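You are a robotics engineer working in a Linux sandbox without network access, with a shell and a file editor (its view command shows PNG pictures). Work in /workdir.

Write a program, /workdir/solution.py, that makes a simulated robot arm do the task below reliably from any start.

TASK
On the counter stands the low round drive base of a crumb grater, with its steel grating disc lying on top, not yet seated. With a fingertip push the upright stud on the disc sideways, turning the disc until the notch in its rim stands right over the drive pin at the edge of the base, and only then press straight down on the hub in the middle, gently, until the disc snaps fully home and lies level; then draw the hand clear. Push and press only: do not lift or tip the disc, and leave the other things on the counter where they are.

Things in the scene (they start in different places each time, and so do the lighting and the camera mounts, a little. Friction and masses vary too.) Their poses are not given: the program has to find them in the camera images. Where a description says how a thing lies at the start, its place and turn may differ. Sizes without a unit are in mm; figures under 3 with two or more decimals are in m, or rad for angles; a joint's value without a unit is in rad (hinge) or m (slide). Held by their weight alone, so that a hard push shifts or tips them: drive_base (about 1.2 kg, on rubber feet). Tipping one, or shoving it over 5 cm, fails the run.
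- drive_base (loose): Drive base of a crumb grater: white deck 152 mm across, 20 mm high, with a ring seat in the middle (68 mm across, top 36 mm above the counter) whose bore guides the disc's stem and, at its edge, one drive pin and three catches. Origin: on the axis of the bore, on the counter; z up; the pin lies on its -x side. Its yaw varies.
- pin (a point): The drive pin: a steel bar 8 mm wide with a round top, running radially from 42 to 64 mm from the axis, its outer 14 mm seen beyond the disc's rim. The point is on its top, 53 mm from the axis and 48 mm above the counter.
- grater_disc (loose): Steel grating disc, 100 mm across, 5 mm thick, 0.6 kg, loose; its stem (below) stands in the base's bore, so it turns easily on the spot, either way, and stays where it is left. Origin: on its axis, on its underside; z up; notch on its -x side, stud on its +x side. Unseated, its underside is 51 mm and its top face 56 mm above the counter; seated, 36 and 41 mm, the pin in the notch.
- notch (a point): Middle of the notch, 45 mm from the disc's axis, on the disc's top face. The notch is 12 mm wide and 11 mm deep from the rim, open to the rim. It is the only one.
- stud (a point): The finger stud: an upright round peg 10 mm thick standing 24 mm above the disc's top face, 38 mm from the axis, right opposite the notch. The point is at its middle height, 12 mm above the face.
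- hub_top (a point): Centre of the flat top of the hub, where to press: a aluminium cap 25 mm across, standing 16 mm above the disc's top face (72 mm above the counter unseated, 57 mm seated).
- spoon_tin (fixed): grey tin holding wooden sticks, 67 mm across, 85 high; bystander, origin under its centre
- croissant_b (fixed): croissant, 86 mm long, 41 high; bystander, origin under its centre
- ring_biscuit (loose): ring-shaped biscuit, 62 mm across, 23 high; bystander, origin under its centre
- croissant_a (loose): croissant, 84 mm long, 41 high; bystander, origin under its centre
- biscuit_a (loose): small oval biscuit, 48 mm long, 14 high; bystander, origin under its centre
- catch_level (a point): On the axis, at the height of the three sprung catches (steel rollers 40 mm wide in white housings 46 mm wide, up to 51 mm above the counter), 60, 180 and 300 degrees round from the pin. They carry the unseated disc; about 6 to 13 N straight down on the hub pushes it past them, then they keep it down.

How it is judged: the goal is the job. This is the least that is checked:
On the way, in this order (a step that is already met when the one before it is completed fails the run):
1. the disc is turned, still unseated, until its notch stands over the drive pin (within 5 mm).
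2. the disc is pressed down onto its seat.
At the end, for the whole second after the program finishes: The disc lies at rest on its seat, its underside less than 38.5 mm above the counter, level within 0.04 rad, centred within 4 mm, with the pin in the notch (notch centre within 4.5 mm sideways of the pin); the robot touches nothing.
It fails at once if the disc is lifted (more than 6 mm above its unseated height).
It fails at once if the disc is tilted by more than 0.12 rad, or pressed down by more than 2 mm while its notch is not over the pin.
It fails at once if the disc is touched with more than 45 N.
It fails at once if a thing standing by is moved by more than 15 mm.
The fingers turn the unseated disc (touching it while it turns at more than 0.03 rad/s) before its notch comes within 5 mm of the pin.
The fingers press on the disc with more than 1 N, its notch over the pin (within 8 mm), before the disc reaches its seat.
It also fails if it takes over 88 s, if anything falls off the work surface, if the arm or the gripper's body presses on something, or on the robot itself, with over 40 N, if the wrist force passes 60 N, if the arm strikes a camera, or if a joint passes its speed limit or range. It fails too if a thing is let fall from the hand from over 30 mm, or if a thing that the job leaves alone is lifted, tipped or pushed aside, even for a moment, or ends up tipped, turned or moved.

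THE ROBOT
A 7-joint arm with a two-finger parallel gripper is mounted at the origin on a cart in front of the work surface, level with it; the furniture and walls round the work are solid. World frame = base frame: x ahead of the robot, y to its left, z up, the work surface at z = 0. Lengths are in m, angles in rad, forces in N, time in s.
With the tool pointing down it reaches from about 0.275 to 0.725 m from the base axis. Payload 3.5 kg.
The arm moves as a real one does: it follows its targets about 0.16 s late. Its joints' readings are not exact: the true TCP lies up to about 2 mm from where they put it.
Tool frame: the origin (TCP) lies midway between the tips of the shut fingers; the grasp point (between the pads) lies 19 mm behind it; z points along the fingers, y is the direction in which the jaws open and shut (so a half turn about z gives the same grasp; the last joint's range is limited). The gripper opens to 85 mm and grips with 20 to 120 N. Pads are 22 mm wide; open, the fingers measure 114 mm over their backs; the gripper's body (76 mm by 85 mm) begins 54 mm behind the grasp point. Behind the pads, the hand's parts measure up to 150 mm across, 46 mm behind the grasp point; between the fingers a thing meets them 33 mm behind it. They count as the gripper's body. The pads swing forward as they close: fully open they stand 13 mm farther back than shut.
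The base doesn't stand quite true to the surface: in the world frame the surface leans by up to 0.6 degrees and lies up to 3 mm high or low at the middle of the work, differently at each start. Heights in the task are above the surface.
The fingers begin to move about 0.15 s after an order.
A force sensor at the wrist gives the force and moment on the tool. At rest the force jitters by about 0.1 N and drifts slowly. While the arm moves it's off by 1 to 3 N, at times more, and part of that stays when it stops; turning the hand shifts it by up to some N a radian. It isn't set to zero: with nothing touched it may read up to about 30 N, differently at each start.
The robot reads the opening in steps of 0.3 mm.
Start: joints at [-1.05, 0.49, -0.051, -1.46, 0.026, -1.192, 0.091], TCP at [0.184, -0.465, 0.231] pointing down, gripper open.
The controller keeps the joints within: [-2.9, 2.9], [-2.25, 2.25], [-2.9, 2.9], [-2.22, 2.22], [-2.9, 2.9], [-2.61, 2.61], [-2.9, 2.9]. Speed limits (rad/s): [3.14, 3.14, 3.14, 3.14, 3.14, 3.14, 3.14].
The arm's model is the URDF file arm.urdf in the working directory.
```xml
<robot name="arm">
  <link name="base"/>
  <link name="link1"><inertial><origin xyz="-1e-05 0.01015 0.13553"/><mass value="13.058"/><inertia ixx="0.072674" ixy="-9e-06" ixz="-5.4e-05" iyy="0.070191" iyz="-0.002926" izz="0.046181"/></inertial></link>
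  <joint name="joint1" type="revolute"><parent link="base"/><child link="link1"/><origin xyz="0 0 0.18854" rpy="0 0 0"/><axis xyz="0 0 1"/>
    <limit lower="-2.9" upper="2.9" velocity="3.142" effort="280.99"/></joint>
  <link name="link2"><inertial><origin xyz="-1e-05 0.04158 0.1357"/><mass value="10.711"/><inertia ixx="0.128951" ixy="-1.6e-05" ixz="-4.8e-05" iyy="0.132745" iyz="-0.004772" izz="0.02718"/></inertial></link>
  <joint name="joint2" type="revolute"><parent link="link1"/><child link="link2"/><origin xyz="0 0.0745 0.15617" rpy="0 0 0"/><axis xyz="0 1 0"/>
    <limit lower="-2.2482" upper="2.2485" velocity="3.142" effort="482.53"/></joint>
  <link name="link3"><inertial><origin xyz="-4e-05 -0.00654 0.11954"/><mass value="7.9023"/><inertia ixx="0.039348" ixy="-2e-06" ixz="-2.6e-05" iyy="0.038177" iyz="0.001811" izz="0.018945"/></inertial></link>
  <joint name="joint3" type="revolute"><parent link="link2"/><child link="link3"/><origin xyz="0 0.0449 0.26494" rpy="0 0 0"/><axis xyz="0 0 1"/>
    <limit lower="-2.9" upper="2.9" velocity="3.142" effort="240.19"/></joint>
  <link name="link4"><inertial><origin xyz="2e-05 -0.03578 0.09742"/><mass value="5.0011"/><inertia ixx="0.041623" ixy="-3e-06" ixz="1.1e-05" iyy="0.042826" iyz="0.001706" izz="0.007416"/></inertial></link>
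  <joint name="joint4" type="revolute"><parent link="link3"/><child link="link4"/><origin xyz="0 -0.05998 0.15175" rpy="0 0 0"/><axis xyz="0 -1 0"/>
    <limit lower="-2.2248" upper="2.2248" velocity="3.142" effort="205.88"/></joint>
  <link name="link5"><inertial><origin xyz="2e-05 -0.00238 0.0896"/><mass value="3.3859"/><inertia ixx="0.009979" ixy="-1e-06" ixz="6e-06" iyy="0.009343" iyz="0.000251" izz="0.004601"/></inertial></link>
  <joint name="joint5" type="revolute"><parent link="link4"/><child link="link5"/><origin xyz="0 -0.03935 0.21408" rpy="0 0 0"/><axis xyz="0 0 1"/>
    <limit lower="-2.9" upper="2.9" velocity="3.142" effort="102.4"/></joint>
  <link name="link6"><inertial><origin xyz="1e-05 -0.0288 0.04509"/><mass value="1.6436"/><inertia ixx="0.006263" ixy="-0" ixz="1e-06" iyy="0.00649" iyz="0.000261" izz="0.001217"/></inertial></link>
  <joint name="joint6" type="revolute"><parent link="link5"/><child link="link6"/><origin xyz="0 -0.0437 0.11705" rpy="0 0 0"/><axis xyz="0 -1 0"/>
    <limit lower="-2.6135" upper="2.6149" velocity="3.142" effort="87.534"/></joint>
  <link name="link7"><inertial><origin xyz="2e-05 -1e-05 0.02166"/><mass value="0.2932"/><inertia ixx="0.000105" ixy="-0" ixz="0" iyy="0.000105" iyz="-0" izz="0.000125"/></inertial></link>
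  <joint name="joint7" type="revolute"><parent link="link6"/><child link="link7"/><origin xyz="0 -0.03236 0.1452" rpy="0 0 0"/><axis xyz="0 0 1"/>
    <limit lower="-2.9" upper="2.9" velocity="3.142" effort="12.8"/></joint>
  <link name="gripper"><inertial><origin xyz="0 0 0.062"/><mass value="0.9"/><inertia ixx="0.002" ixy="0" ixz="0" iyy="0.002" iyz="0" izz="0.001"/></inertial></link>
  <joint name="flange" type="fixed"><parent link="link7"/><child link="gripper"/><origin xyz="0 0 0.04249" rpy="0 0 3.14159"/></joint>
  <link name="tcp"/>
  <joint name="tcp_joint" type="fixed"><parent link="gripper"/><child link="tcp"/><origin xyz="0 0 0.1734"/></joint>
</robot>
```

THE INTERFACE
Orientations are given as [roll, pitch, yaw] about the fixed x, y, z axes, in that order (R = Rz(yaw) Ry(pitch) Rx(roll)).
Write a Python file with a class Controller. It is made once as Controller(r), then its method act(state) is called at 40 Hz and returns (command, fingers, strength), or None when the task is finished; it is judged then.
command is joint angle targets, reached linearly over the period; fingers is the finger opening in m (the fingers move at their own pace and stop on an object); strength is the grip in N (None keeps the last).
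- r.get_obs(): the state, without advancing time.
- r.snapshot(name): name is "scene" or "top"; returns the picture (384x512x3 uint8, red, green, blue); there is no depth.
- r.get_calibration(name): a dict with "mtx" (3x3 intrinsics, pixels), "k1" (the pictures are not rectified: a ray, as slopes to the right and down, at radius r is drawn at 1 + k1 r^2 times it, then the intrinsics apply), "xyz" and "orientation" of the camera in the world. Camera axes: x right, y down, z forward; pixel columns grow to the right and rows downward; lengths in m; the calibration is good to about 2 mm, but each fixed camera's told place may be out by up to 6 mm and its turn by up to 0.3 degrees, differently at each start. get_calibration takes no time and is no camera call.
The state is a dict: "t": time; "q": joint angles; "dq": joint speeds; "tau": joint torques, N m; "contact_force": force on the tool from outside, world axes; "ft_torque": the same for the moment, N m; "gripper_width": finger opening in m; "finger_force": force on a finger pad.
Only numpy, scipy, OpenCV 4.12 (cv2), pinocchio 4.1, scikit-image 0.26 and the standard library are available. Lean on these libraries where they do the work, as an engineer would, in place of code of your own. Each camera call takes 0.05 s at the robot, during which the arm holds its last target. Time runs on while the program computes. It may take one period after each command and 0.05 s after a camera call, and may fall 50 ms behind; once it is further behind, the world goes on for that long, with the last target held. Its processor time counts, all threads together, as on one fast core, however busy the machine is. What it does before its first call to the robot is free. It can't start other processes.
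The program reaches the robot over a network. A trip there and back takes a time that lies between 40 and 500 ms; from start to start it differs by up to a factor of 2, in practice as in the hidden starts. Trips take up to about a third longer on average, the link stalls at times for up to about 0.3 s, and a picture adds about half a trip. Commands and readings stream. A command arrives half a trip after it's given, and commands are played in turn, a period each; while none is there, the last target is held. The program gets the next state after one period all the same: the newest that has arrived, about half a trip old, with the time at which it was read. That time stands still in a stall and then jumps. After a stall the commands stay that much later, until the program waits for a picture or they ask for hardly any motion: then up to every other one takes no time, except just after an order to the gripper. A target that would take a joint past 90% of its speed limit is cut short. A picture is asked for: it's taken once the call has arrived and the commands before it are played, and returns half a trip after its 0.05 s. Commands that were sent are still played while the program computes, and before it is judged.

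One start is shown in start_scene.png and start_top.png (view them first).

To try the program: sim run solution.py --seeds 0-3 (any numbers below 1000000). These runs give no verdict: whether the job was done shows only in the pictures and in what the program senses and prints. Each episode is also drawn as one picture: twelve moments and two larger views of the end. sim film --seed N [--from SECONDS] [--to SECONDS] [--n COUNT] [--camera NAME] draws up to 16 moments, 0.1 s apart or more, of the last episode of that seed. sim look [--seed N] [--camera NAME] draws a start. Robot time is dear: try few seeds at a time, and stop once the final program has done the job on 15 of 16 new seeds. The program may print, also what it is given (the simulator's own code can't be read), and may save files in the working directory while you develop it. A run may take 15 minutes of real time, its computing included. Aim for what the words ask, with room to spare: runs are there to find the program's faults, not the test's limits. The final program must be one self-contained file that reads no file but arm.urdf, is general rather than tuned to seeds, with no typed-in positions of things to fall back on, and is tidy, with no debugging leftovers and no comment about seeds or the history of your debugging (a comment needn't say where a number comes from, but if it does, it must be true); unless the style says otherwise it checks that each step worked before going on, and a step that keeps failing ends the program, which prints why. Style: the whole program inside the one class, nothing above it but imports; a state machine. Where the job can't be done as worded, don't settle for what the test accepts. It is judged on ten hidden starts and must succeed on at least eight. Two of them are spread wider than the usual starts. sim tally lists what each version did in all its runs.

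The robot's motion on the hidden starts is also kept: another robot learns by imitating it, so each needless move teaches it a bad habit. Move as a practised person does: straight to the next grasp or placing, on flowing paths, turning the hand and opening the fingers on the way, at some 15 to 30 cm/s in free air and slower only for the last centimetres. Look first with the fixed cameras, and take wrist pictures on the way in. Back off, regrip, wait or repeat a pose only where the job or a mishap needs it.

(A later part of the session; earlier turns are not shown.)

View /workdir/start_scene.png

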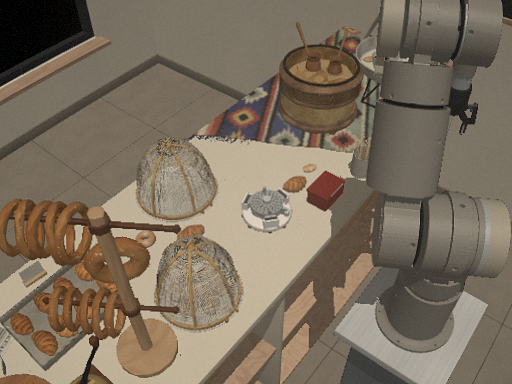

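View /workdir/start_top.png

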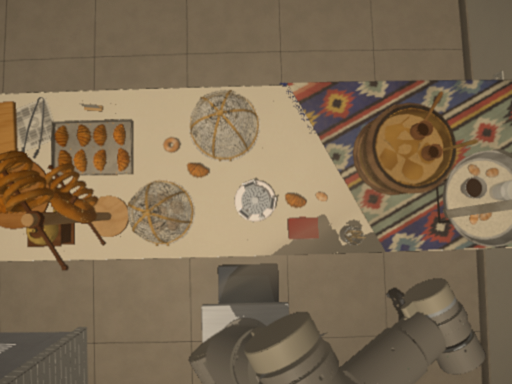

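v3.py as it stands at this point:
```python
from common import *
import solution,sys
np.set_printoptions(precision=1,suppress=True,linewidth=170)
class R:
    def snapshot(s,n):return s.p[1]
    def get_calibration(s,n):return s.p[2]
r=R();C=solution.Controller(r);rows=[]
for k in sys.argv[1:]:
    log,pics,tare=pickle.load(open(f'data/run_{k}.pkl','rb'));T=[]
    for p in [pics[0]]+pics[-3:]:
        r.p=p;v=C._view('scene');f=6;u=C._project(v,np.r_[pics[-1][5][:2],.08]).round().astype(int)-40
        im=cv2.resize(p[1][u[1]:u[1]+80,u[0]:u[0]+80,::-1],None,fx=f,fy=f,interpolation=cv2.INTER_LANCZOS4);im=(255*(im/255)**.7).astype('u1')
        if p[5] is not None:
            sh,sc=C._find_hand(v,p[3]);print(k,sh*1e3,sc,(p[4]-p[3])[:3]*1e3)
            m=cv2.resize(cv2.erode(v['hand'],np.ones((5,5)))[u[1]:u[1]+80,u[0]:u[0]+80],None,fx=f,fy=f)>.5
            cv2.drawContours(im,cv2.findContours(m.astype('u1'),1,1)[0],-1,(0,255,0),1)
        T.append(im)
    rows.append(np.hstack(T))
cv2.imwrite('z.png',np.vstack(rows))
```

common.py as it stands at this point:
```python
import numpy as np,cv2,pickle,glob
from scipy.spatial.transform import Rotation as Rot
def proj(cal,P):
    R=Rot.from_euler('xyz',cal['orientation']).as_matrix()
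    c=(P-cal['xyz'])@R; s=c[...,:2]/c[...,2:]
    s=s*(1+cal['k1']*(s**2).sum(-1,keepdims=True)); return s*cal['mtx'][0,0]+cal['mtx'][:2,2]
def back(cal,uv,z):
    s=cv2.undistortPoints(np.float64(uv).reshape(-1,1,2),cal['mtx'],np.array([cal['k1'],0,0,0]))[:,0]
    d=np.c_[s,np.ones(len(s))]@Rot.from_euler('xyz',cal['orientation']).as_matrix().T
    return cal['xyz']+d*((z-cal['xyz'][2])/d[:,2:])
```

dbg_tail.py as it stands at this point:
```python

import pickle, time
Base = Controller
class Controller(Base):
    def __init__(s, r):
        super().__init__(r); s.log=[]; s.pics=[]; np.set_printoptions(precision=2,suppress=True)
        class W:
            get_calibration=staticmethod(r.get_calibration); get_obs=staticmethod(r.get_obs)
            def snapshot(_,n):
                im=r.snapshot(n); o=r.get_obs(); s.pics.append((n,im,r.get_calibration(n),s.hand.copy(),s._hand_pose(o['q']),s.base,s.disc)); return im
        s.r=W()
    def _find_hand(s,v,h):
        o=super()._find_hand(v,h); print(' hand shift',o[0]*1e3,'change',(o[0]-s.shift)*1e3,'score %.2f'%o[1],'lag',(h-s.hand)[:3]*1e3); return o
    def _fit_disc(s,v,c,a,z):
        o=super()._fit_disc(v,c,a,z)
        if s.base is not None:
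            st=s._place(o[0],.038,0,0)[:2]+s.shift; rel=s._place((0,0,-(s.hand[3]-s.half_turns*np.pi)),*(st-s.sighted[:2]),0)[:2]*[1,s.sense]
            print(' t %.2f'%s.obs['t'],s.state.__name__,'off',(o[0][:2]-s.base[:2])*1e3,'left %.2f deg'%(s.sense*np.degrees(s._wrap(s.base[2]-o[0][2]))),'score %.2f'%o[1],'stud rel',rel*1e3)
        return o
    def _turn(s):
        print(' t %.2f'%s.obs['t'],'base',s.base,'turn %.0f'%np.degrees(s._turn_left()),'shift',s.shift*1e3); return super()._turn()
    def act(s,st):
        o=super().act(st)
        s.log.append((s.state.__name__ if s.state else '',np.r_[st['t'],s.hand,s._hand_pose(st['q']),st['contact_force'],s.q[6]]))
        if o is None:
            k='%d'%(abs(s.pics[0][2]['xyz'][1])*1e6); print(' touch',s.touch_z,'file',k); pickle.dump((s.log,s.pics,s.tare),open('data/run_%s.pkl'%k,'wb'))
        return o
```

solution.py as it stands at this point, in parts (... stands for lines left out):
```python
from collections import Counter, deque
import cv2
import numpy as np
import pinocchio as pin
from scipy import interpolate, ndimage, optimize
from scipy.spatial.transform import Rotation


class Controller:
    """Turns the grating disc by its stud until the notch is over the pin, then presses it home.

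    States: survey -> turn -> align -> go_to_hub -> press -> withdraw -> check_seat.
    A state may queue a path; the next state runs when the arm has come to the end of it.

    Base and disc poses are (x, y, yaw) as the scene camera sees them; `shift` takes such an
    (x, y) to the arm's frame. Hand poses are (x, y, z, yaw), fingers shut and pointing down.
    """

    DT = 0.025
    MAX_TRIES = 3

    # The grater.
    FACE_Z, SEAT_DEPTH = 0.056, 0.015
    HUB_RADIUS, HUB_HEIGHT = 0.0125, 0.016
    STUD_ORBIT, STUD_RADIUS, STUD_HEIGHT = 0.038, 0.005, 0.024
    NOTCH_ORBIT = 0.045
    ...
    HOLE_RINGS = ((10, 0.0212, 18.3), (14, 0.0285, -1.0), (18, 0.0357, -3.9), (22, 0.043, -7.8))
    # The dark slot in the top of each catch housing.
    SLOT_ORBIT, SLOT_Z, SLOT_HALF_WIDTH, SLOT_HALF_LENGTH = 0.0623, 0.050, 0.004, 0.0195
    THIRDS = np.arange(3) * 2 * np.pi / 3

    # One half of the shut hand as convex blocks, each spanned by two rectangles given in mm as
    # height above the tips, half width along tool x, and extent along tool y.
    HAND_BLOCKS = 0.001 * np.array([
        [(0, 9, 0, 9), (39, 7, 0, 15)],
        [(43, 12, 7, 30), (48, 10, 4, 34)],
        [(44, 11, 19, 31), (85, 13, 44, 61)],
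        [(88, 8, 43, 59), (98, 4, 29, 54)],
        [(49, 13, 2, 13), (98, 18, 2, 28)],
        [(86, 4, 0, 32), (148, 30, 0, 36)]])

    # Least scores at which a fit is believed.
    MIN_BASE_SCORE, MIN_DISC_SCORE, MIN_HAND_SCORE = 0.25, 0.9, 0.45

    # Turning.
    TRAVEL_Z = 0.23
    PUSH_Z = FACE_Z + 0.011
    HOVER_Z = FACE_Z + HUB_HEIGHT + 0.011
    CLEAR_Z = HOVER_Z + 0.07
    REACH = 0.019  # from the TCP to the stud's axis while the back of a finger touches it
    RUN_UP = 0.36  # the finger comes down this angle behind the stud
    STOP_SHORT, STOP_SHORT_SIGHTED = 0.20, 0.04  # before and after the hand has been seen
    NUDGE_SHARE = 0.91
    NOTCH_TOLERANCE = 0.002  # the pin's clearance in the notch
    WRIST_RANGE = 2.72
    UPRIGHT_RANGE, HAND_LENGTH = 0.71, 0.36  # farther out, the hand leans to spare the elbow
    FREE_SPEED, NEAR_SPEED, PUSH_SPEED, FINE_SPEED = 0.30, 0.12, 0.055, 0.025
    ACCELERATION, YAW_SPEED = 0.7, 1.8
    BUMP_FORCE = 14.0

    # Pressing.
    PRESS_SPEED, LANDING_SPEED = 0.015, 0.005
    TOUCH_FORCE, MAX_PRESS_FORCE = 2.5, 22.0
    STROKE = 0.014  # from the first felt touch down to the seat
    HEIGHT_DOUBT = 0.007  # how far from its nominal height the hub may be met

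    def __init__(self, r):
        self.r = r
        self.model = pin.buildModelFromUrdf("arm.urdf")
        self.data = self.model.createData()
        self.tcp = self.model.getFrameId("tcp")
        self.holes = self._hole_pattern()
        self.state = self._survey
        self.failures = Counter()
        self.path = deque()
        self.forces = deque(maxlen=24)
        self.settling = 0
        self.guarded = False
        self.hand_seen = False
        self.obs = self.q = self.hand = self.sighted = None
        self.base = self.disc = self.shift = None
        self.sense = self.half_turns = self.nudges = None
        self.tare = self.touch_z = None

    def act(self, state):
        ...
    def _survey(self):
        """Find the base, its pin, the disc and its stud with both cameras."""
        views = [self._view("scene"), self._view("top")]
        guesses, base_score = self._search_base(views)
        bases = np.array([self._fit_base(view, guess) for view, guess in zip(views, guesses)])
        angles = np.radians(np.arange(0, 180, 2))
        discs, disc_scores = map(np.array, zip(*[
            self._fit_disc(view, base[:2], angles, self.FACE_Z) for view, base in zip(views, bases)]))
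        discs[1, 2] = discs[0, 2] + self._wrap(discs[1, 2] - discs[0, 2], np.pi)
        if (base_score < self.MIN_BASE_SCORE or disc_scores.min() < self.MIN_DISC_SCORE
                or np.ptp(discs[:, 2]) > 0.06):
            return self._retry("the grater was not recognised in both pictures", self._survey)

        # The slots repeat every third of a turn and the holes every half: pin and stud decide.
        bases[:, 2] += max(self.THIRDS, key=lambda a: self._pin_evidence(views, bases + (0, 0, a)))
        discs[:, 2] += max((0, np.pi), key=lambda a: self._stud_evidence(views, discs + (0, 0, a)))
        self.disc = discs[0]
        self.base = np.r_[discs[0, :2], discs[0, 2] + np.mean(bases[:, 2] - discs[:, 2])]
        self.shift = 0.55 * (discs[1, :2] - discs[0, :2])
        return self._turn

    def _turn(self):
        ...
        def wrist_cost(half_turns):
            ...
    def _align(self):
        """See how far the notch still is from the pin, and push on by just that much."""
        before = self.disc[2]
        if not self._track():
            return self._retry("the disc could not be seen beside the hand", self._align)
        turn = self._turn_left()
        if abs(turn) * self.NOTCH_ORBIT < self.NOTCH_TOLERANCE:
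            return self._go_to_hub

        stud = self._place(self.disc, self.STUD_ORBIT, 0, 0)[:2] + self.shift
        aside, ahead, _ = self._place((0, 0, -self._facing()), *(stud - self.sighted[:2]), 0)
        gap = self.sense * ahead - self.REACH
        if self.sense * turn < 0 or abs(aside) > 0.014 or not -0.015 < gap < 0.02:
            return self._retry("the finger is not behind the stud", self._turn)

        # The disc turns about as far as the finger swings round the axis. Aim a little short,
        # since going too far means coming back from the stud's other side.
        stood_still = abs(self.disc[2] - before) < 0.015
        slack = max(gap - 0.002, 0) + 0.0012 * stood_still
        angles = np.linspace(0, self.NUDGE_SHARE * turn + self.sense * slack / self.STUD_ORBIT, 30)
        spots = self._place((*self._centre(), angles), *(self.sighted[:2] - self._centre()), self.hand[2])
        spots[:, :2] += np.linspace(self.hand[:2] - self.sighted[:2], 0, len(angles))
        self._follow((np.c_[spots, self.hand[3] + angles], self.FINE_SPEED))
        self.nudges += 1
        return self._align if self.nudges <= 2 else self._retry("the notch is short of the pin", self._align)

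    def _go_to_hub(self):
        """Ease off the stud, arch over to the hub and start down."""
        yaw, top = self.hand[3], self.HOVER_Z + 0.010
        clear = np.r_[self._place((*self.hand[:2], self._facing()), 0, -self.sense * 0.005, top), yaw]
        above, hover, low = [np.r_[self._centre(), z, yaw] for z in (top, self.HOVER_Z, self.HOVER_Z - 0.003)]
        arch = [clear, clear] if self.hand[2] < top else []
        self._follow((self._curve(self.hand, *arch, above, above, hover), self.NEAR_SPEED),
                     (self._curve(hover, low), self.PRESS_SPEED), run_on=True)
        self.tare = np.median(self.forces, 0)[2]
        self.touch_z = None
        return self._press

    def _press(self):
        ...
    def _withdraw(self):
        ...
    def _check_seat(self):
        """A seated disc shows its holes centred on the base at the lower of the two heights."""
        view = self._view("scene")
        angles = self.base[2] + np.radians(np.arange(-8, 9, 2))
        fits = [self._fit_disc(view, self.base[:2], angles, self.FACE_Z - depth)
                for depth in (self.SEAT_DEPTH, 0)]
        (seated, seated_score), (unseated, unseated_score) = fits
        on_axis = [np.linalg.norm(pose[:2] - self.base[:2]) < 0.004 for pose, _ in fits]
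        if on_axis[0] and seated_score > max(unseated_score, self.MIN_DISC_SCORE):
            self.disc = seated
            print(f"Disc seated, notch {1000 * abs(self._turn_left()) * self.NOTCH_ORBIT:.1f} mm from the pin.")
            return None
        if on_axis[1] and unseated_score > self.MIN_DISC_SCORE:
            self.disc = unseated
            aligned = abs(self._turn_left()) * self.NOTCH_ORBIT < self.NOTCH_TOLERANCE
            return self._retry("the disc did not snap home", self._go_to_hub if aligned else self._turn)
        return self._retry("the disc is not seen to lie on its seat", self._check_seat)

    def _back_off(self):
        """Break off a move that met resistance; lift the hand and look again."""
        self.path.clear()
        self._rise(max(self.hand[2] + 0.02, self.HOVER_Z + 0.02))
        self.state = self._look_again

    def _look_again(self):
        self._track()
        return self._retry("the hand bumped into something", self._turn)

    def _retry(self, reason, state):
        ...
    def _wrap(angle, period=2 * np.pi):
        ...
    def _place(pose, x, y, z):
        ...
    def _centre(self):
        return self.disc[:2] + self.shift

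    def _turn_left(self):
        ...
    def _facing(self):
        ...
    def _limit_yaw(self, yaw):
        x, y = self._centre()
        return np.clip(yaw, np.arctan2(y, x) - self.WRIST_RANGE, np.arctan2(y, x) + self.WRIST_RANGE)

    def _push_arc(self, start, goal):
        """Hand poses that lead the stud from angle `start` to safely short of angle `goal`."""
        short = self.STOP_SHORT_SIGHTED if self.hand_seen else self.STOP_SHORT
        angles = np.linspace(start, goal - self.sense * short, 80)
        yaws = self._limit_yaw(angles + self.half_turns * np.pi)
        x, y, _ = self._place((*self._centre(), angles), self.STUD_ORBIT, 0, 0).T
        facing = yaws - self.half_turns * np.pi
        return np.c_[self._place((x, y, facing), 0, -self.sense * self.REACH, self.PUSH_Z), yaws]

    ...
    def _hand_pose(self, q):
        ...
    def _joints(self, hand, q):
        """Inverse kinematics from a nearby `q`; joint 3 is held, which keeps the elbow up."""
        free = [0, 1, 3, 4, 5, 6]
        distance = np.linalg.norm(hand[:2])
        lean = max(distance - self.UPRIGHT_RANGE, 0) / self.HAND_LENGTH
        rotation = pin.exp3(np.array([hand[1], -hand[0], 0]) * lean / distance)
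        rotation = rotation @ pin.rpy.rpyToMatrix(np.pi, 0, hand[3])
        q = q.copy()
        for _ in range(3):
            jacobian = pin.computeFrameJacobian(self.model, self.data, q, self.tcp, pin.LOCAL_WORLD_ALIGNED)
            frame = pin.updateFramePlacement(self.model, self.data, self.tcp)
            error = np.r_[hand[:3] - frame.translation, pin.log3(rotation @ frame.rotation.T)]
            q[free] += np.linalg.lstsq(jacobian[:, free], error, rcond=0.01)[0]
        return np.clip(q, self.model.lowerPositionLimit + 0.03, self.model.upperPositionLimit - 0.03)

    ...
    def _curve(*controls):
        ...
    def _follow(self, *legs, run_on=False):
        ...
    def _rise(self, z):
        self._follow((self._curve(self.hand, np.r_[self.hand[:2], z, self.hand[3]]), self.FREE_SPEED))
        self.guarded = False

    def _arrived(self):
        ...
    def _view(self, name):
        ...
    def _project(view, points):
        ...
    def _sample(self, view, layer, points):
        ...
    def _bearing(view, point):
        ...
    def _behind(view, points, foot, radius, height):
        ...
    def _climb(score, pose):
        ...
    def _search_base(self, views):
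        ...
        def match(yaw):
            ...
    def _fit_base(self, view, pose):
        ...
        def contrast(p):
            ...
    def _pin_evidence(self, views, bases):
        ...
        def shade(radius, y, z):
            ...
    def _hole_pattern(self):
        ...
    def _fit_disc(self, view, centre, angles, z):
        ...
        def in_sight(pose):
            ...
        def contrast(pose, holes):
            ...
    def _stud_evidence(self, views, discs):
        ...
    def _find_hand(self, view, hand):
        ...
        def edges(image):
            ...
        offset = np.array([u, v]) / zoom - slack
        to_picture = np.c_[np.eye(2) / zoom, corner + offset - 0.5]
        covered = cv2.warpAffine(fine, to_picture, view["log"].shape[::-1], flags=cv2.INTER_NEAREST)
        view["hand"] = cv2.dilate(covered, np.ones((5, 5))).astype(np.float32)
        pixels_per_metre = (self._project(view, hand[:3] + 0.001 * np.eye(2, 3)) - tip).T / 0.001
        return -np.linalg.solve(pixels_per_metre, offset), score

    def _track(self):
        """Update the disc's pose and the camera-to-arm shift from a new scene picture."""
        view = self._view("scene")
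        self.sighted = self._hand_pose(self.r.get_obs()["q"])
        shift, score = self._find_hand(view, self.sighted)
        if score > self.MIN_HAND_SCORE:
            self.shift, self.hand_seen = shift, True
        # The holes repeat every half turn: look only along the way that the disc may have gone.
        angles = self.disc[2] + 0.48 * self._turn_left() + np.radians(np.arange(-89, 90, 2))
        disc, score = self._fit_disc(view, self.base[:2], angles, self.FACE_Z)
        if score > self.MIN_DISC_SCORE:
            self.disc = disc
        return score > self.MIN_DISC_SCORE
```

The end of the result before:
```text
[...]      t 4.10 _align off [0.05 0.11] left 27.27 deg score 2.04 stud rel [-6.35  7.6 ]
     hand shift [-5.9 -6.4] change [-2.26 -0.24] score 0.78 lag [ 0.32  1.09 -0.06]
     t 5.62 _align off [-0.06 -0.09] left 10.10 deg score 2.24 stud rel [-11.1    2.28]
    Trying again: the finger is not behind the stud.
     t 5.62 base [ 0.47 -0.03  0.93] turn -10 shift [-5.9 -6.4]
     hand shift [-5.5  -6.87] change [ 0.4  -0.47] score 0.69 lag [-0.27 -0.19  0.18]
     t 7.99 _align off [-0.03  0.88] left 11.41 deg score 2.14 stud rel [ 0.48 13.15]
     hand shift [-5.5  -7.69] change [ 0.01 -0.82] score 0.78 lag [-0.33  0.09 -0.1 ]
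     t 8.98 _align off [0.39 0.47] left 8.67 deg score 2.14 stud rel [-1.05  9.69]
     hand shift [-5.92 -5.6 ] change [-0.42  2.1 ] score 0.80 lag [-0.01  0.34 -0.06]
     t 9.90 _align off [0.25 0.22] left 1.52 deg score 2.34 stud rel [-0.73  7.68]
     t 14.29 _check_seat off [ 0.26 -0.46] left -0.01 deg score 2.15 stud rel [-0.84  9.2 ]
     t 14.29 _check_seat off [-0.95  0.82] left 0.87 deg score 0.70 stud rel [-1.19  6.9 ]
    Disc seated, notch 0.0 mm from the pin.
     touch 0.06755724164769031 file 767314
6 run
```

```bash
cd /workdir; python3 v3.py 776149 767314 765257; python3 - <<'E'
import pickle,numpy as np
log,pics,t=pickle.load(open('data/run_776149.pkl','rb'))
from common import *
u=proj(pics[-1][2],np.r_[pics[-1][5][:2],.056]).round().astype(int);print(pics[-1][1][u[1]+3:u[1]+10,u[0]-10:u[0]+10].mean(2).round())
# dz, cos(push dir, view), measured reach
D=np.array([(3,0,18.1),(.4,-.8,14.2),(-.3,-.6,16.4),(-.3,-.15,18),(-.3,.1,18.2),(-2.4,-1,8.7),(-2.4,-.9,10.5),(3.4,-.4,17.4),(3.4,-.1,18.4),(-.7,-.78,13.4),(-.7,-.5,16.2),(-.7,.5,20),(-.7,1,23.3),(.2,.6,22.6),(.2,.85,24.3),(.2,-.85,14.4),(-3.4,-.95,7.7)])
A=np.c_[np.ones(len(D)),D[:,1],D[:,0],D[:,0]*D[:,1]];x=np.linalg.lstsq(A,D[:,2],rcond=None)[0];print(x,(A@x-D[:,2]).std())
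E
```

View /workdir/z.png

```text
776149 [ 4.2 -7.5] 0.5359819 [ 0.1  0.1 -0. ]
776149 [ 4.2 -7.5] 0.5451599 [ 0.1  0.  -0. ]
776149 [ 4.2 -7.5] 0.5476603 [ 0.1  0.  -0. ]
767314 [-5.1 -7.4] 0.7850626 [-0.3  0.1 -0.1]
767314 [-5.5 -6.1] 0.8057562 [-0.   0.3 -0.1]
767314 [-5.  -5.7] 0.79187495 [-0.6 -0.4 -0.8]
765257 [-4.5  9. ] 0.7963644 [-0.1  0.4 -0.1]
765257 [-4.9  9.6] 0.81075364 [ 0.1  0.4 -0.1]
765257 [-2.8  9.3] 0.8225066 [-0.6 -0.2 -1. ]
[[153. 147. 154. 143. 131. 144. 153. 144. 148. 135. 134. 134. 156. 163.
  144. 138. 145. 141. 157. 150.]
 [149. 137. 152. 145. 134. 156. 142. 124. 143. 161. 152. 128. 139. 158.
  143. 135. 139. 141. 151. 147.]
 [153. 133. 144. 152. 139. 151. 136. 123. 148. 149. 131. 119. 147. 149.
  126. 155. 171. 149. 145. 156.]
 [139. 123. 145. 138. 129. 151. 132. 122. 148. 152. 131. 144. 160. 151.
  127. 154. 182. 149. 134. 149.]
 [135. 140. 154. 141. 138. 155. 141. 128. 145. 162. 142. 139. 157. 168.
  140. 129. 147. 140. 149. 160.]
 [106. 131. 147. 138. 138. 156. 143. 116. 138. 162. 133. 124. 147. 155.
  148. 126. 102.  93. 124. 143.]
 [112.  97. 112. 124. 142. 157. 149. 140. 151. 161. 137. 119. 148. 157.
  163. 135. 107.  95.  95. 108.]]
[18.31734385  5.37344255  0.09033627 -1.36725242] 0.9357064139722943
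```

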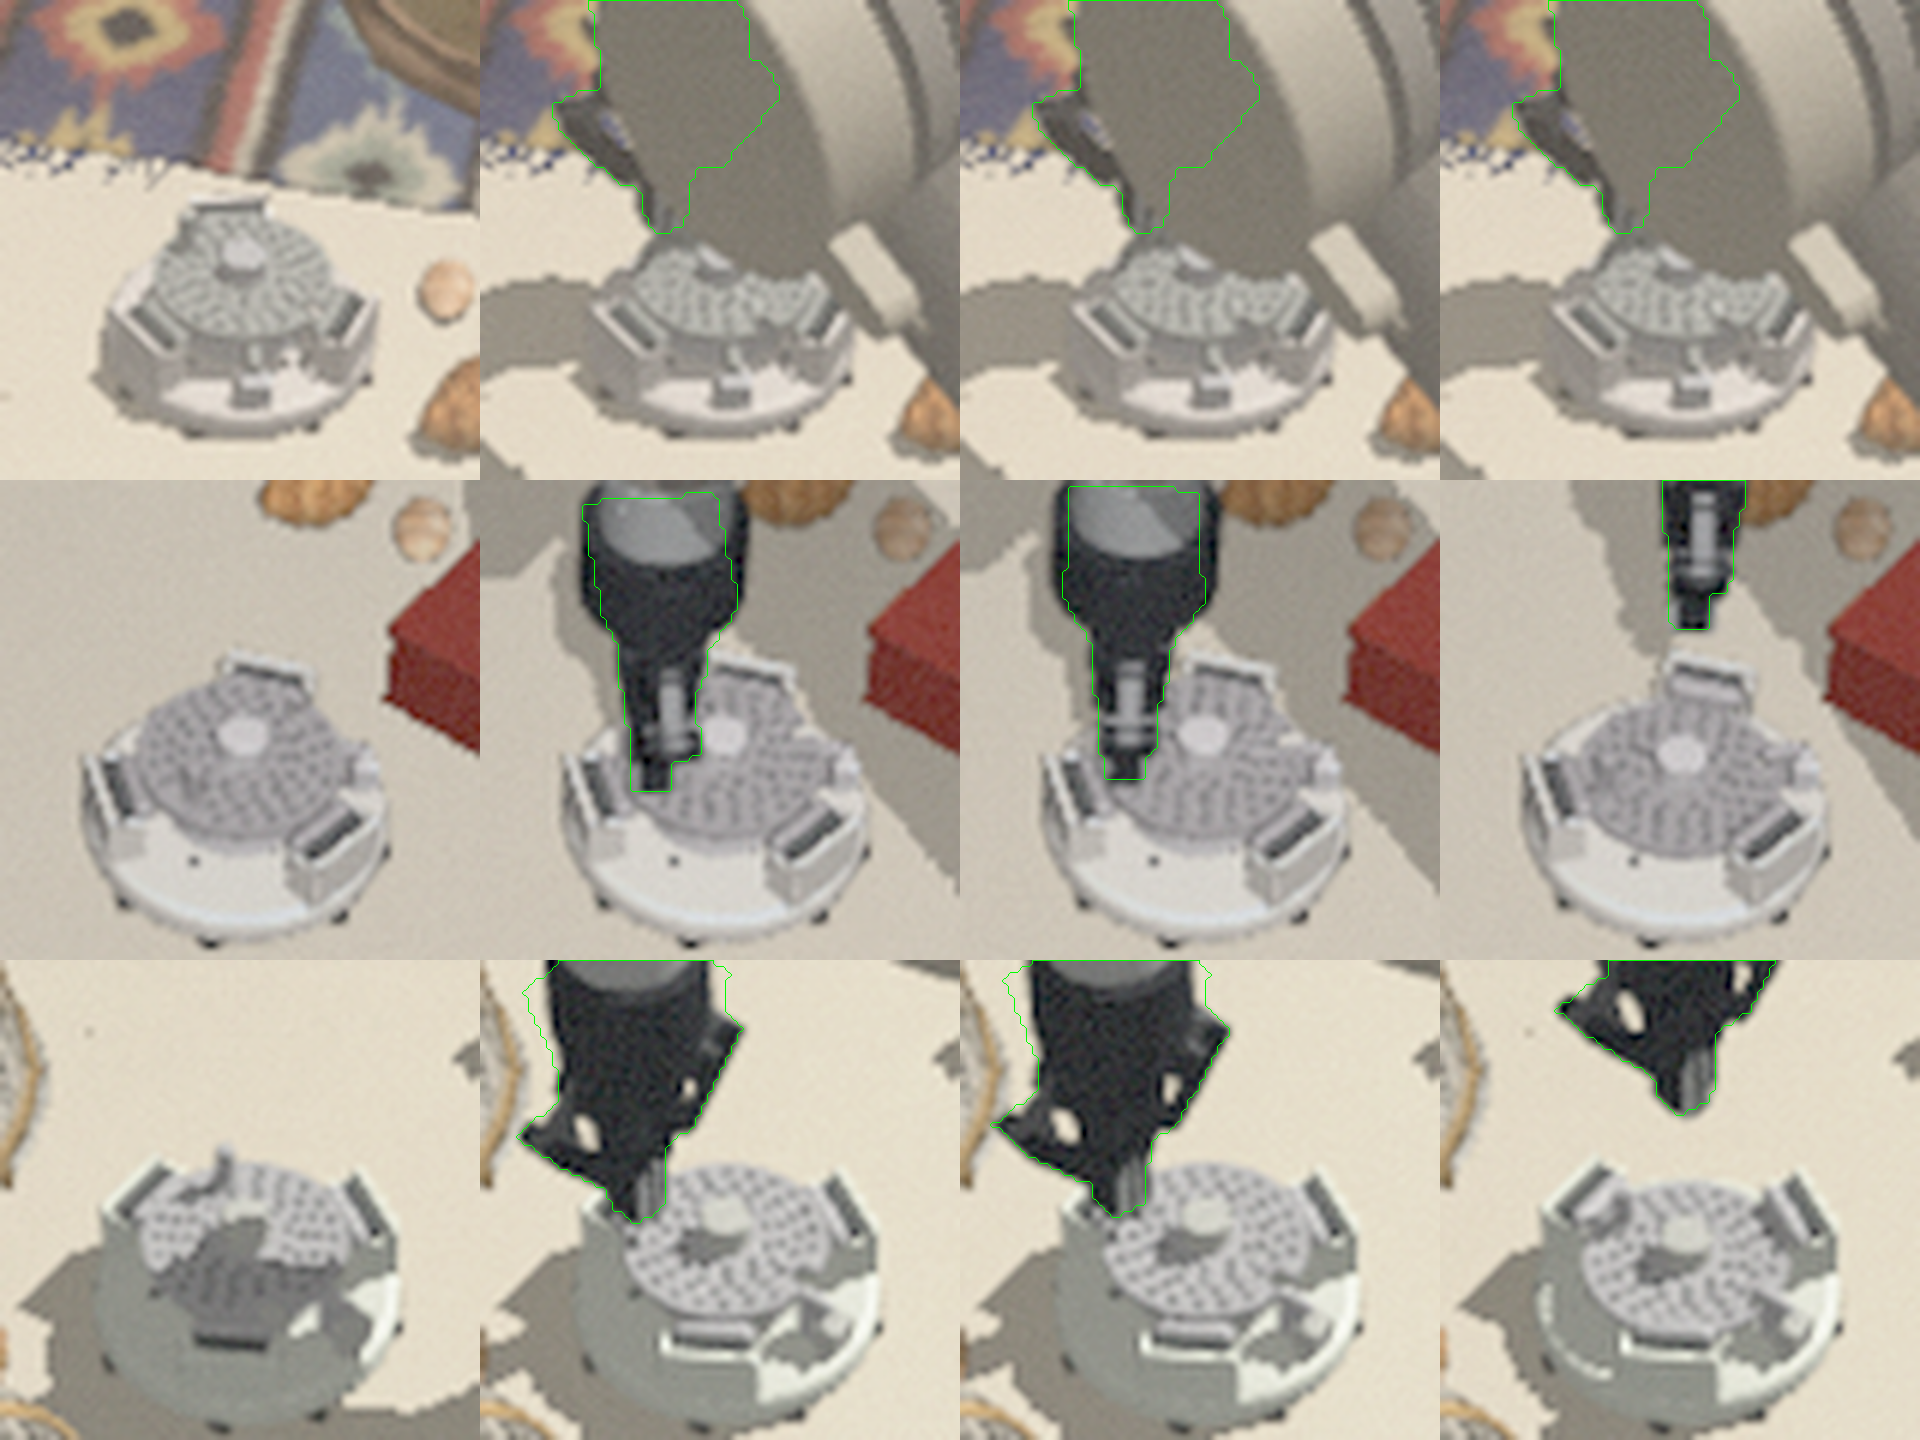

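```bash
cd /workdir; cat > v6.py <<'E'
from common import *
import solution,pinocchio as pin
np.set_printoptions(precision=2,suppress=True,linewidth=170)
class R:
    def snapshot(s,n):return s.p[1]
    def get_calibration(s,n):return s.p[2]
r=R();C=solution.Controller(r)
V,out,top,log=pickle.load(open('data/sil.pkl','rb'))
for v,p in out:
    sh,sc=C._find_hand(v,p);print(sh*1e3,C._project(v,p[:3]-np.r_[sh,0])-C._project(v,p[:3]))
log,pics,t=pickle.load(open('data/run_776149.pkl','rb'));r.p=pics[-1];v=C._view('scene');cam=v['xyz']
def solve(h,q3):
    q=np.array([-1.05,.49,-.051,-1.46,.026,-1.192,.091]);h0=C._hand_pose(q)
    for u in np.linspace(0,1,25): q[2]=-.05+(q3+.05)*u;q=C._joints(h0+(h-h0)*u,q)
    return q,np.linalg.norm((C._hand_pose(q)-h)[:3])
q,e=solve(r.p[3],-.05);im=cv2.resize(r.p[1][...,::-1],None,fx=3,fy=3);a=np.linspace(0,6.28,50)
for y,rr in((.06,.075),(.09,.07),(.12,.06)):
    P=np.array([C.data.oMi[3].act(np.array([rr*np.cos(t),y,.15175+rr*np.sin(t)])) for t in a]);cv2.polylines(im,[((C._project(v,P)+.5)*3).astype('i4')],0,(0,255,int(y*2000)))
T=[]
for k,i in(('765257',3),('765257',-2),('770626',2),('742577',3),('744481',-2)):
    log,pics,t=pickle.load(open(f'data/run_{k}.pkl','rb'));p=r.p=pics[i];v=C._view('scene');sh,_=C._find_hand(v,p[4]);d=pics[i+1][6];f=12
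    tip=p[4][:3]-np.r_[sh,0];u=C._project(v,tip).round().astype(int)-16
    o=(255*(cv2.resize(p[1][u[1]:u[1]+32,u[0]:u[0]+32,::-1],None,fx=f,fy=f,interpolation=cv2.INTER_LANCZOS4)/255)**.7).astype('u1')
    dr=lambda P,c:cv2.polylines(o,[((C._project(v,P)-u+.5)*f).astype('i4')],1,c)
    dr(C._place(d,.038+.005*np.cos(a),.005*np.sin(a),.08),(0,0,255));dr(C._place(d,.0125*np.cos(a),.0125*np.sin(a),.072),(0,0,255))
    dr(C._place((*tip[:2],p[4][3]),np.array([1,1,-1,-1])*.011,np.array([1,-1,-1,1])*.0075,tip[2]),(0,255,0));T.append(o)
cv2.imwrite('z.png',im[100:800,500:1400]);cv2.imwrite('z2.png',np.hstack(T))
for x,y in((.55,0),(.6,.05),(.62,-.08),(.66,-.13),(.69,-.17),(.72,-.2),(.55,-.2),(.45,-.15),(.7,0)):
    row=[]
    for q3 in(-.9,-.6,-.3,-.05,.3,.6,.9):
        h=np.array([x,y,.07,0]);q,e=solve(h,q3);E=C.data.oMi[3].act(np.array([0,.09,.15175]));d=cam-h[:3];d/=np.linalg.norm(d)
        row.append(np.linalg.norm(np.cross(E-h[:3],d))*1e3 if e<1e-3 else np.nan)
    print(x,y,np.round(row))
E
python3 v6.py
```

View /workdir/z.png

View /workdir/z2.png

```text
[-4.17 -3.42] [-1.83 -0.  ]
[-4.56 -3.73] [-2. -0.]
[-4.6  -2.87] [-1.83 -0.17]
[-5.4  -2.63] [-2.   -0.33]
[-5.4  -2.63] [-2.   -0.33]
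[-4.6  -2.87] [-1.83 -0.17]
0.55 0 [ 67.   7.  65. 127. 209. 274. 335.]
0.6 0.05 [ 84.  43.  58. 113. 198. 268. 334.]
0.62 -0.08 [ 69.  27.  40.  97. 180. 250. 316.]
0.66 -0.13 [ 70.  37.  20.  70. 152. 224. 293.]
0.69 -0.17 [ 76.  49.  10.  39. 119. 193. 264.]
0.72 -0.2 [ 89.  60.  17.  32. 114. 189. 262.]
0.55 -0.2 [102.  90. 103. 138. 201. 257. 314.]
0.45 -0.15 [129. 117. 138. 174. 229. 275. 319.]
0.7 0 [103.  76.  50.  67. 142. 217. 290.]
```

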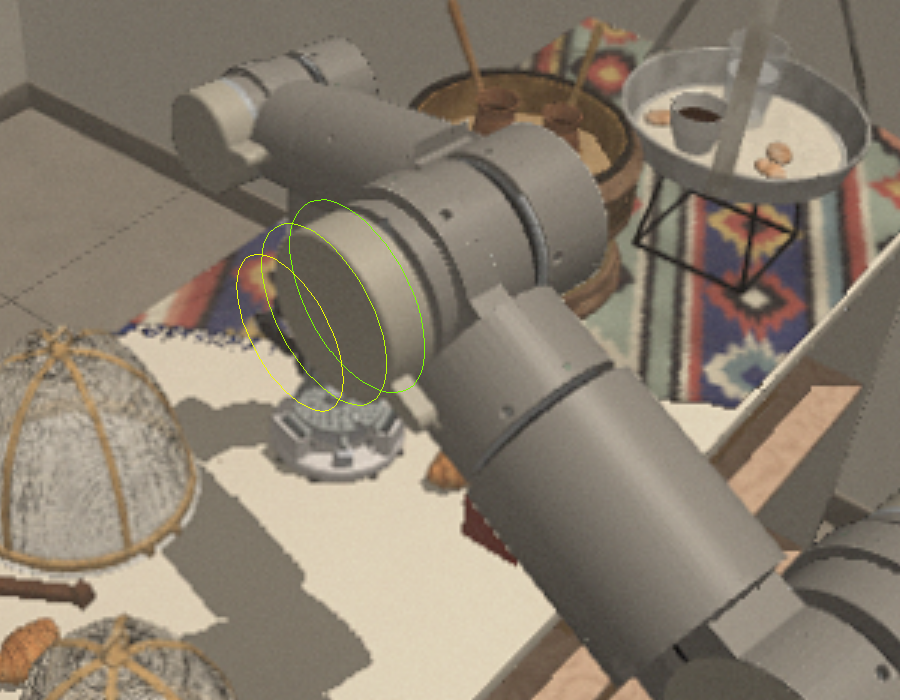

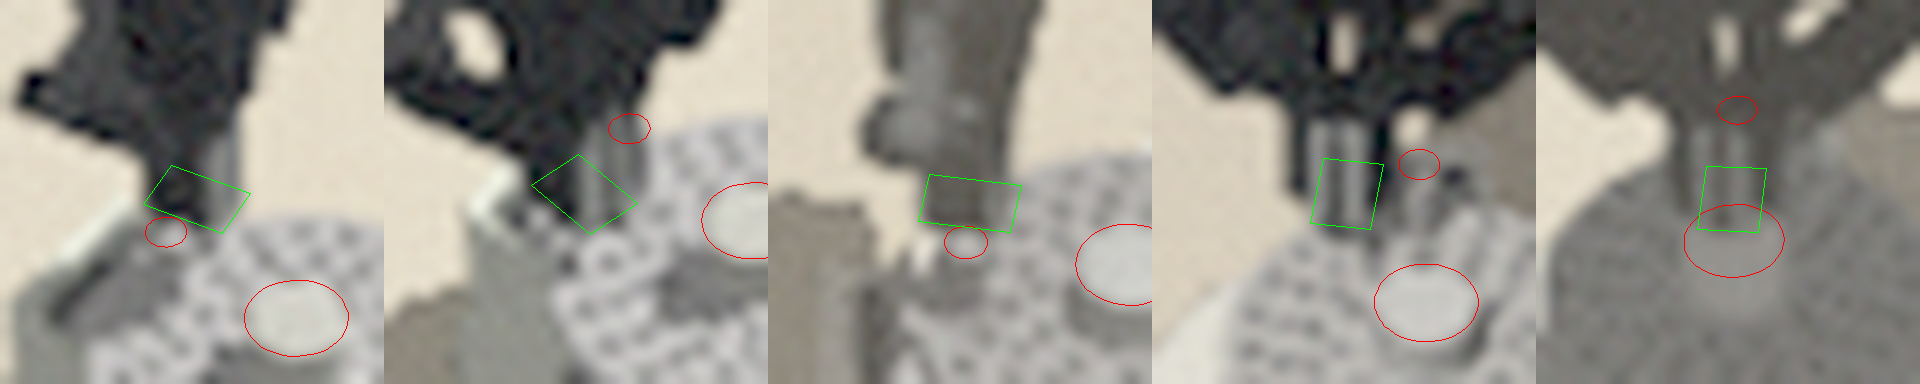

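```bash
cd /workdir; cat edh.py - > ed3.py <<'E'
rep("survey -> turn ->","survey -> approach -> turn ->")
between("        [(0, 9, 0, 9)","\n\n    # Least","""        [(6, 9, 0, 9), (45, 7, 0, 15)],
        [(49, 12, 7, 30), (54, 10, 4, 34)],
        [(50, 11, 19, 31), (91, 13, 44, 61)],
        [(94, 8, 43, 59), (104, 4, 29, 54)],
        [(55, 13, 2, 13), (104, 18, 2, 28)],
        [(92, 4, 0, 32), (154, 30, 0, 36)]])""")
between("    # Turning.\n","    # Pressing.",'''    # Moving.
    TRAVEL_Z, CLEAR_Z = 0.23, 0.15
    OVER_STUD_Z = FACE_Z + STUD_HEIGHT + 0.012
    ELBOW = 0.5  # joint 3: swings the elbow out of the scene camera's line of sight
    WRIST_RANGE = 2.7
    UPRIGHT_RANGE, HAND_LENGTH = 0.70, 0.36  # farther out, the hand leans so as not to stretch the arm
    FREE_SPEED, NEAR_SPEED, PUSH_SPEED, FINE_SPEED = 0.30, 0.12, 0.055, 0.025
    ACCELERATION, YAW_SPEED = 0.7, 1.8
    BUMP_FORCE = 14.0

    # Turning.
    PUSH_Z = FACE_Z + 0.009
    REACH = 0.0185  # from the TCP to the stud's axis while the back of a finger touches it
    RUN_UP = 0.30  # the finger comes down this angle behind the stud
    STOP_SHORT = 0.19  # the long push ends this angle early, for a look
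    NUDGE_SHARE = 0.94
    NOTCH_TOLERANCE = 0.002  # the pin's clearance in the notch

''')
rep("    # Pressing.\n","    # Pressing.\n    HOVER_Z = FACE_Z + HUB_HEIGHT + 0.010\n")
rep("        self.hand_seen = False\n","        self.touch_trim = np.zeros(2)\n")
rep("self.sense = self.half_turns = self.nudges","self.sense = self.half_turns = self.mid_yaw = self.nudges")
between("        return self._turn\n\n    def _turn(","        # The disc turns about",'''
        # Find the hand's yaw over the grater at which the last joint is in the middle of its range.
        q = self.q
        for hand in np.linspace(self.hand, np.r_[self._centre(), self.PUSH_Z, 0], 30):
            q = self._joints(hand, q)
        self.mid_yaw = q[6]
        return self._approach

    def _approach(self):
        """Sweep to just above the spot behind the stud, the hand turned ready for the whole push."""
        turn = self._turn_left()
        self.sense = np.copysign(1, turn)
        ends = self.disc[2] + np.array([-self.sense * self.RUN_UP, turn + self.sense * self.STOP_SHORT])

        def wrist_cost(half_turns):
            yaws = ends + half_turns * np.pi
            return abs(yaws[0] - self.hand[3]) + abs(yaws - self._limit_yaw(yaws)) @ (12, 100)

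        self.half_turns = min(range(-5, 5), key=wrist_cost)
        x, y, _, yaw = self._push_arc()[0]
        goal = np.array([x, y, self.OVER_STUD_Z, yaw])
        if np.linalg.norm(goal[:2] - self.hand[:2]) > 0.15:
            above = self._at_height(goal, self.TRAVEL_Z)
            self._follow((self._curve(self.hand, (self.hand + above) / 2, above, goal), self.FREE_SPEED))
        else:
            clear = self._eased_off(self.OVER_STUD_Z + 0.01)
            self._follow((self._curve(self.hand, clear, clear, clear, goal), self.NEAR_SPEED))
        return self._turn

    def _turn(self):
        """See where the hand really is, dip behind the stud and push it most of the way round."""
        if not self._sight_hand(self._view("scene")):
            return self._retry("the hand could not be seen", self._turn)
        arc = self._push_arc()
        dip = self._curve(self.hand, self._at_height(arc[0], self.hand[2] - 0.005), arc[0])
        self._follow((dip, self.NEAR_SPEED), (arc, self.PUSH_SPEED))
        self.nudges = 0
        return self._align

    def _align(self):
        """See how far the notch still is from the pin, and push on by just that much."""
        before = self.disc[2]
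        if not self._track():
            return self._retry("the disc could not be seen beside the hand", self._align)
        turn = self._turn_left()
        stud = self._place(self.disc, self.STUD_ORBIT, 0, 0)[:2] + self.shift + self.touch_trim
        aside, ahead, _ = self._place((0, 0, -self._facing()), *(stud - self.sighted[:2]), 0)
        gap = self.sense * ahead - self.REACH
        behind_stud = abs(aside) < 0.011 and abs(gap) < 0.015
        if behind_stud and abs(self.disc[2] - before) > 0.025:
            # The disc has moved, so the finger is on the stud: any gap seen is an error of sight.
            self.touch_trim -= self._place((0, 0, self._facing()), 0, self.sense * gap, 0)[:2]
            slack = 0
        else:
            slack = max(gap - 0.002, 0.001)
        if abs(turn) * self.NOTCH_ORBIT < self.NOTCH_TOLERANCE:
            return self._go_to_hub
        if self.sense * turn < 0 or not behind_stud:
            return self._retry("the finger is not behind the stud", self._approach)

''')
between("        stood_still =","        angles = np.linspace(0, self.NUDGE","")
between("        yaw, top = ","        self._follow((self._curve(self.hand, *arch",'''        heights = self.OVER_STUD_Z, self.HOVER_Z, self.HOVER_Z - 0.003
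        above, hover, low = [np.r_[self._centre(), z, self.hand[3]] for z in heights]
        arch = [self._eased_off(self.OVER_STUD_Z)] * 2 if self.hand[2] < self.OVER_STUD_Z else []
''')
rep("if aligned else self._turn)","if aligned else self._approach)");rep('something", self._turn)','something", self._approach)')
rep("        return self.disc[:2] + self.shift\n",'''        """The disc's axis in the arm's frame."""
        return self.disc[:2] + self.shift + self.touch_trim

    def _stud(self):
        return self._place((*self._centre(), self.disc[2]), self.STUD_ORBIT, 0, 0)[:2]

    @staticmethod
    def _at_height(hand, z):
        return np.r_[hand[:2], z, hand[3]]

    def _eased_off(self, z):
        """The hand's pose, raised to `z` and drawn a little away from the stud."""
        away = self.hand[:2] - self._stud()
        return np.r_[self.hand[:2] + 0.005 * away / np.linalg.norm(away), z, self.hand[3]]
''')
rep("        stud = self._place(self.disc, self.STUD_ORBIT, 0, 0)[:2] + self.shift + self.touch_trim\n","");rep("*(stud - self.sighted","*(self._stud() - self.sighted")
between("        x, y = self._centre()\n        return np.clip","        yaws = self._limit_yaw(angles",'''        return np.clip(yaw, self.mid_yaw - self.WRIST_RANGE, self.mid_yaw + self.WRIST_RANGE)

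    def _push_arc(self):
        """Hand poses that run up to the stud and lead it round to a little short of its goal."""
        end = self._turn_left() - self.sense * self.STOP_SHORT
        angles = self.disc[2] + np.linspace(-self.sense * self.RUN_UP, end, 80)
''')
rep("joint 3 is held, which keeps the elbow up.","joint 3 eases towards ELBOW as the hand travels.")
rep("        q = q.copy()\n","        travelled = np.linalg.norm(hand[:3] - self._hand_pose(q)[:3])\n        q = q.copy()\n        q[2] += (self.ELBOW - q[2]) * travelled / 0.16\n")
rep("np.r_[self.hand[:2], z, self.hand[3]]), self.FREE","self._at_height(self.hand, z)), self.FREE")
rep("max(self.hand[2] + 0.02, self.HOVER_Z + 0.02)","max(self.hand[2], self.OVER_STUD_Z) + 0.02")
between("    def _track(","        # The holes repeat every half turn: look",'''    def _sight_hand(self, view):
        """Update the camera-to-arm shift from the hand in a fresh picture, if it is found."""
        self.sighted = self._hand_pose(self.r.get_obs()["q"])
        shift, score = self._find_hand(view, self.sighted)
        if score > self.MIN_HAND_SCORE:
            self.shift = shift
        return score > self.MIN_HAND_SCORE

    def _track(self):
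        """Update the disc's pose from a new scene picture, if it is found."""
        view = self._view("scene")
        self._sight_hand(view)
''')
rep("""`shift` takes such an
    (x, y) to the arm's frame. Hand poses are (x, y, z, yaw), fingers shut and pointing down.""","""adding `shift` (from
    seeing the hand) and `touch_trim` (from touching the stud) takes them to the arm's frame.
    Hand poses are (x, y, z, yaw), the fingers shut and pointing down.""")
open('solution.py','w').write(s)
E
python3 ed3.py; sed -i "s/def _turn(s)/def _approach(s)/; s/super()._turn()/super()._approach()/; s/+s.shift; rel/+s.shift+s.touch_trim; rel/; s/print(' touch',/print(' q7 %.2f'%max(abs(l[1][12]) for l in s.log),'touch',/" dbg_tail.py; cat solution.py dbg_tail.py > dbg.py
python3 - <<'E'
import solution,numpy as np
np.set_printoptions(precision=2,suppress=True)
rng=np.random.default_rng(0);W=[]
for i in range(300):
    C=solution.Controller(None);C.q=np.array([-1.05,.49,-.051,-1.46,.026,-1.192,.091]);C.hand=C._hand_pose(C.q)
    r,a=rng.uniform(.38,.73),rng.uniform(-.4,.25);c=r*np.array([np.cos(a),np.sin(a)]);C.shift=np.zeros(2)
    C.base=np.r_[c,rng.uniform(-1.6,1.6)%6.2832];C.disc=np.r_[c,(C.base[2]+rng.uniform(.4,5.9))%6.2832]
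    q=C.q
    for h in np.linspace(C.hand,np.r_[c,.065,0],30):q=C._joints(h,q)
    C.mid_yaw=q[6];Q=[C.q];err=0;C._view=lambda n:0;C._sight_hand=lambda v:True
    for st in(C._approach,C._turn):
        st()
        while C.path:C.hand=C.path.popleft();Q.append(C._joints(C.hand,Q[-1]));err=max(err,np.linalg.norm((C._hand_pose(Q[-1])-C.hand)[:3]))
    y=C.disc[2]+C.half_turns*np.pi
    Q=np.array(Q);W.append(np.r_[abs(np.diff(Q,axis=0)).max()*40,abs(Q[:,6]).max(),err*1e3,abs(y-C._limit_yaw(y)),len(Q)/40,-abs(Q[:,3]).min()])
print('max speed,q7,err,facing err,T,q4',np.max(W,0))
E
sim run dbg.py --seeds 20,72,70,3,34 | grep -v drawn
```

```text
max speed,q7,err,facing err,T,q4 [  2.01   2.87 162.34   0.58   6.33  -0.76]
seed 20: ran (11.35 s, 0.08 s of it while the program computed)
  peaks (forces smoothed over 0.04 s; joint_speed as a share of its limit): {'wrist_N': 4.71, 'joint_speed': 0.4}
  printed:
     t 0.00 base [0.54 0.01 0.04] turn 38 shift [-1.47  0.76]
     hand shift [0.86 6.72] change [2.34 5.96] score 0.76 lag [ 0.52 -0.39  1.09]
     hand shift [0.47 6.41] change [-0.4  -0.31] score 0.82 lag [-0.86 -0.19 -1.21]
     t 5.10 _align off [0.2  0.49] left 11.68 deg score 2.16 stud rel [ 0.59 18.45]
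     hand shift [0.45 6.38] change [-0.02 -0.03] score 0.82 lag [0.92 0.15 1.29]
     t 5.93 _align off [0.09 0.5 ] left 1.47 deg score 2.22 stud rel [-0.46 17.87]
     t 9.79 _check_seat off [ 0.58 -0.37] left 0.31 deg score 2.14 stud rel [ 0.   18.37]
     t 9.79 _check_seat off [2.82 5.03] left 0.84 deg score 0.74 stud rel [ 2.44 23.34]
    Disc seated, notch 0.2 mm from the pin.
     q7 1.32 touch 0.07149438894330176 file 765257
seed 72: ran (11.6 s, 0.08 s of it while the program computed)
  peaks (forces smoothed over 0.04 s; joint_speed as a share of its limit): {'wrist_N': 5.46, 'joint_speed': 0.4}
  printed:
     t 0.00 base [ 0.65 -0.18  5.52] turn -49 shift [ 6.72 -5.77]
     hand shift [  7.26 -11.02] change [ 0.54 -5.25] score 0.74 lag [0.46 0.15 1.04]
     hand shift [ 12.37 -13.87] change [ 5.11 -2.84] score 0.69 lag [-0.15  0.52 -0.79]
     t 5.23 _align off [-0.17  0.37] left 11.53 deg score 1.43 stud rel [ 5.9  17.82]
     hand shift [ 11.97 -14.32] change [-0.4  -0.45] score 0.62 lag [-0.24 -0.04 -0.63]
     t 6.09 _align off [-0.1   0.44] left 2.40 deg score 1.26 stud rel [ 6.04 17.68]
     t 9.99 _check_seat off [ 0.81 -0.78] left -0.12 deg score 1.25 stud rel [ 7.57 20.43]
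     t 9.99 _check_seat off [3.92 3.46] left -2.61 deg score 0.39 stud rel [ 6.85 16.86]
    Disc seated, notch 0.1 mm from the pin.
     q7 0.79 touch 0.07139167634418658 file 776149
seed 70: ran (12.59 s, 0.08 s of it while the program computed)
  peaks (forces smoothed over 0.04 s; joint_speed as a share of its limit): {'wrist_N': 5.88, 'joint_speed': 0.41}
  printed:
     t 0.00 base [ 0.47 -0.03  0.93] turn -35 shift [-0.48 -2.88]
     hand shift [ -0.65 -10.1 ] change [-0.16 -7.22] score 0.72 lag [ 0.39 -0.14  0.52]
     hand shift [ -0.61 -10.23] change [ 0.04 -0.13] score 0.70 lag [-0.89 -0.03 -1.04]
     t 5.41 _align off [0.33 0.76] left 14.94 deg score 2.17 stud rel [ 1.05 16.66]
     hand shift [-2.08 -9.85] change [-1.47  0.38] score 0.73 lag [0.37 0.14 0.71]
     t 6.58 _align off [0.35 0.58] left 2.32 deg score 2.23 stud rel [-0.15 16.12]
     t 10.89 _check_seat off [ 0.59 -0.44] left 0.54 deg score 2.17 stud rel [-0.69 20.51]
     t 10.89 _check_seat off [-0.39  1.09] left 1.91 deg score 0.71 stud rel [-0.21 17.88]
    Disc seated, notch 0.4 mm from the pin.
     q7 1.45 touch 0.06774017385001385 file 767314
seed 3: ran (13.26 s, 0.09 s of it while the program computed)
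  peaks (forces smoothed over 0.04 s; joint_speed as a share of its limit): {'wrist_N': 7.23, 'joint_speed': 0.41}
  printed:
     t 0.00 base [ 0.55 -0.    0.17] turn -80 shift [-1.51 -3.43]
     hand shift [-3.03 -0.06] change [-1.52  3.37] score 0.75 lag [ 0.3  -0.23  0.66]
     hand shift [-2.73 -0.58] change [ 0.3  -0.52] score 0.72 lag [-0.67  0.3  -0.93]
     t 6.22 _align off [ 0.03 -0.05] left 15.44 deg score 1.65 stud rel [ 0.51 16.65]
     hand shift [-3.87 -1.52] change [-1.14 -0.95] score 0.74 lag [0.57 0.03 0.76]
     t 7.32 _align off [0.12 0.03] left 1.37 deg score 1.82 stud rel [-1.22 18.93]
     t 11.57 _check_seat off [ 0.69 -0.58] left -0.37 deg score 1.70 stud rel [-0.63 20.31]
     t 11.57 _check_seat off [3.7 6.6] left 0.76 deg score 0.68 stud rel [ 3.06 12.73]
    Disc seated, notch 0.3 mm from the pin.
     q7 1.42 touch 0.06874898033032734 file 758910
seed 34: ran (12.08 s, 0.07 s of it while the program computed)
  peaks (forces smoothed over 0.04 s; joint_speed as a share of its limit): {'wrist_N': 5.65, 'joint_speed': 0.4}
  printed:
     t 0.00 base [ 0.52 -0.04  0.31] turn 64 shift [-3.45 -4.4 ]
     hand shift [-3.81 -1.44] change [-0.36  2.96] score 0.81 lag [ 0.42 -0.31  0.85]
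     hand shift [-3.45 -2.02] change [ 0.36 -0.58] score 0.83 lag [-0.65 -0.01 -1.2 ]
     t 5.44 _align off [0.33 0.14] left 8.88 deg score 1.81 stud rel [ 1.26 19.25]
     hand shift [-3.49 -1.18] change [-0.04  0.85] score 0.84 lag [ 0.22 -0.17  0.06]
     t 6.29 _align off [0.17 0.09] left 1.37 deg score 1.88 stud rel [ 1.12 18.99]
     t 10.44 _check_seat off [ 0.33 -0.7 ] left 0.44 deg score 1.86 stud rel [ 1.05 18.31]
     t 10.44 _check_seat off [ 2.53 -1.75] left -0.78 deg score 0.60 stud rel [ 2.86 17.53]
    Disc seated, notch 0.3 mm from the pin.
     q7 1.38 touch 0.06894092391558093 file 743166
5 run
```

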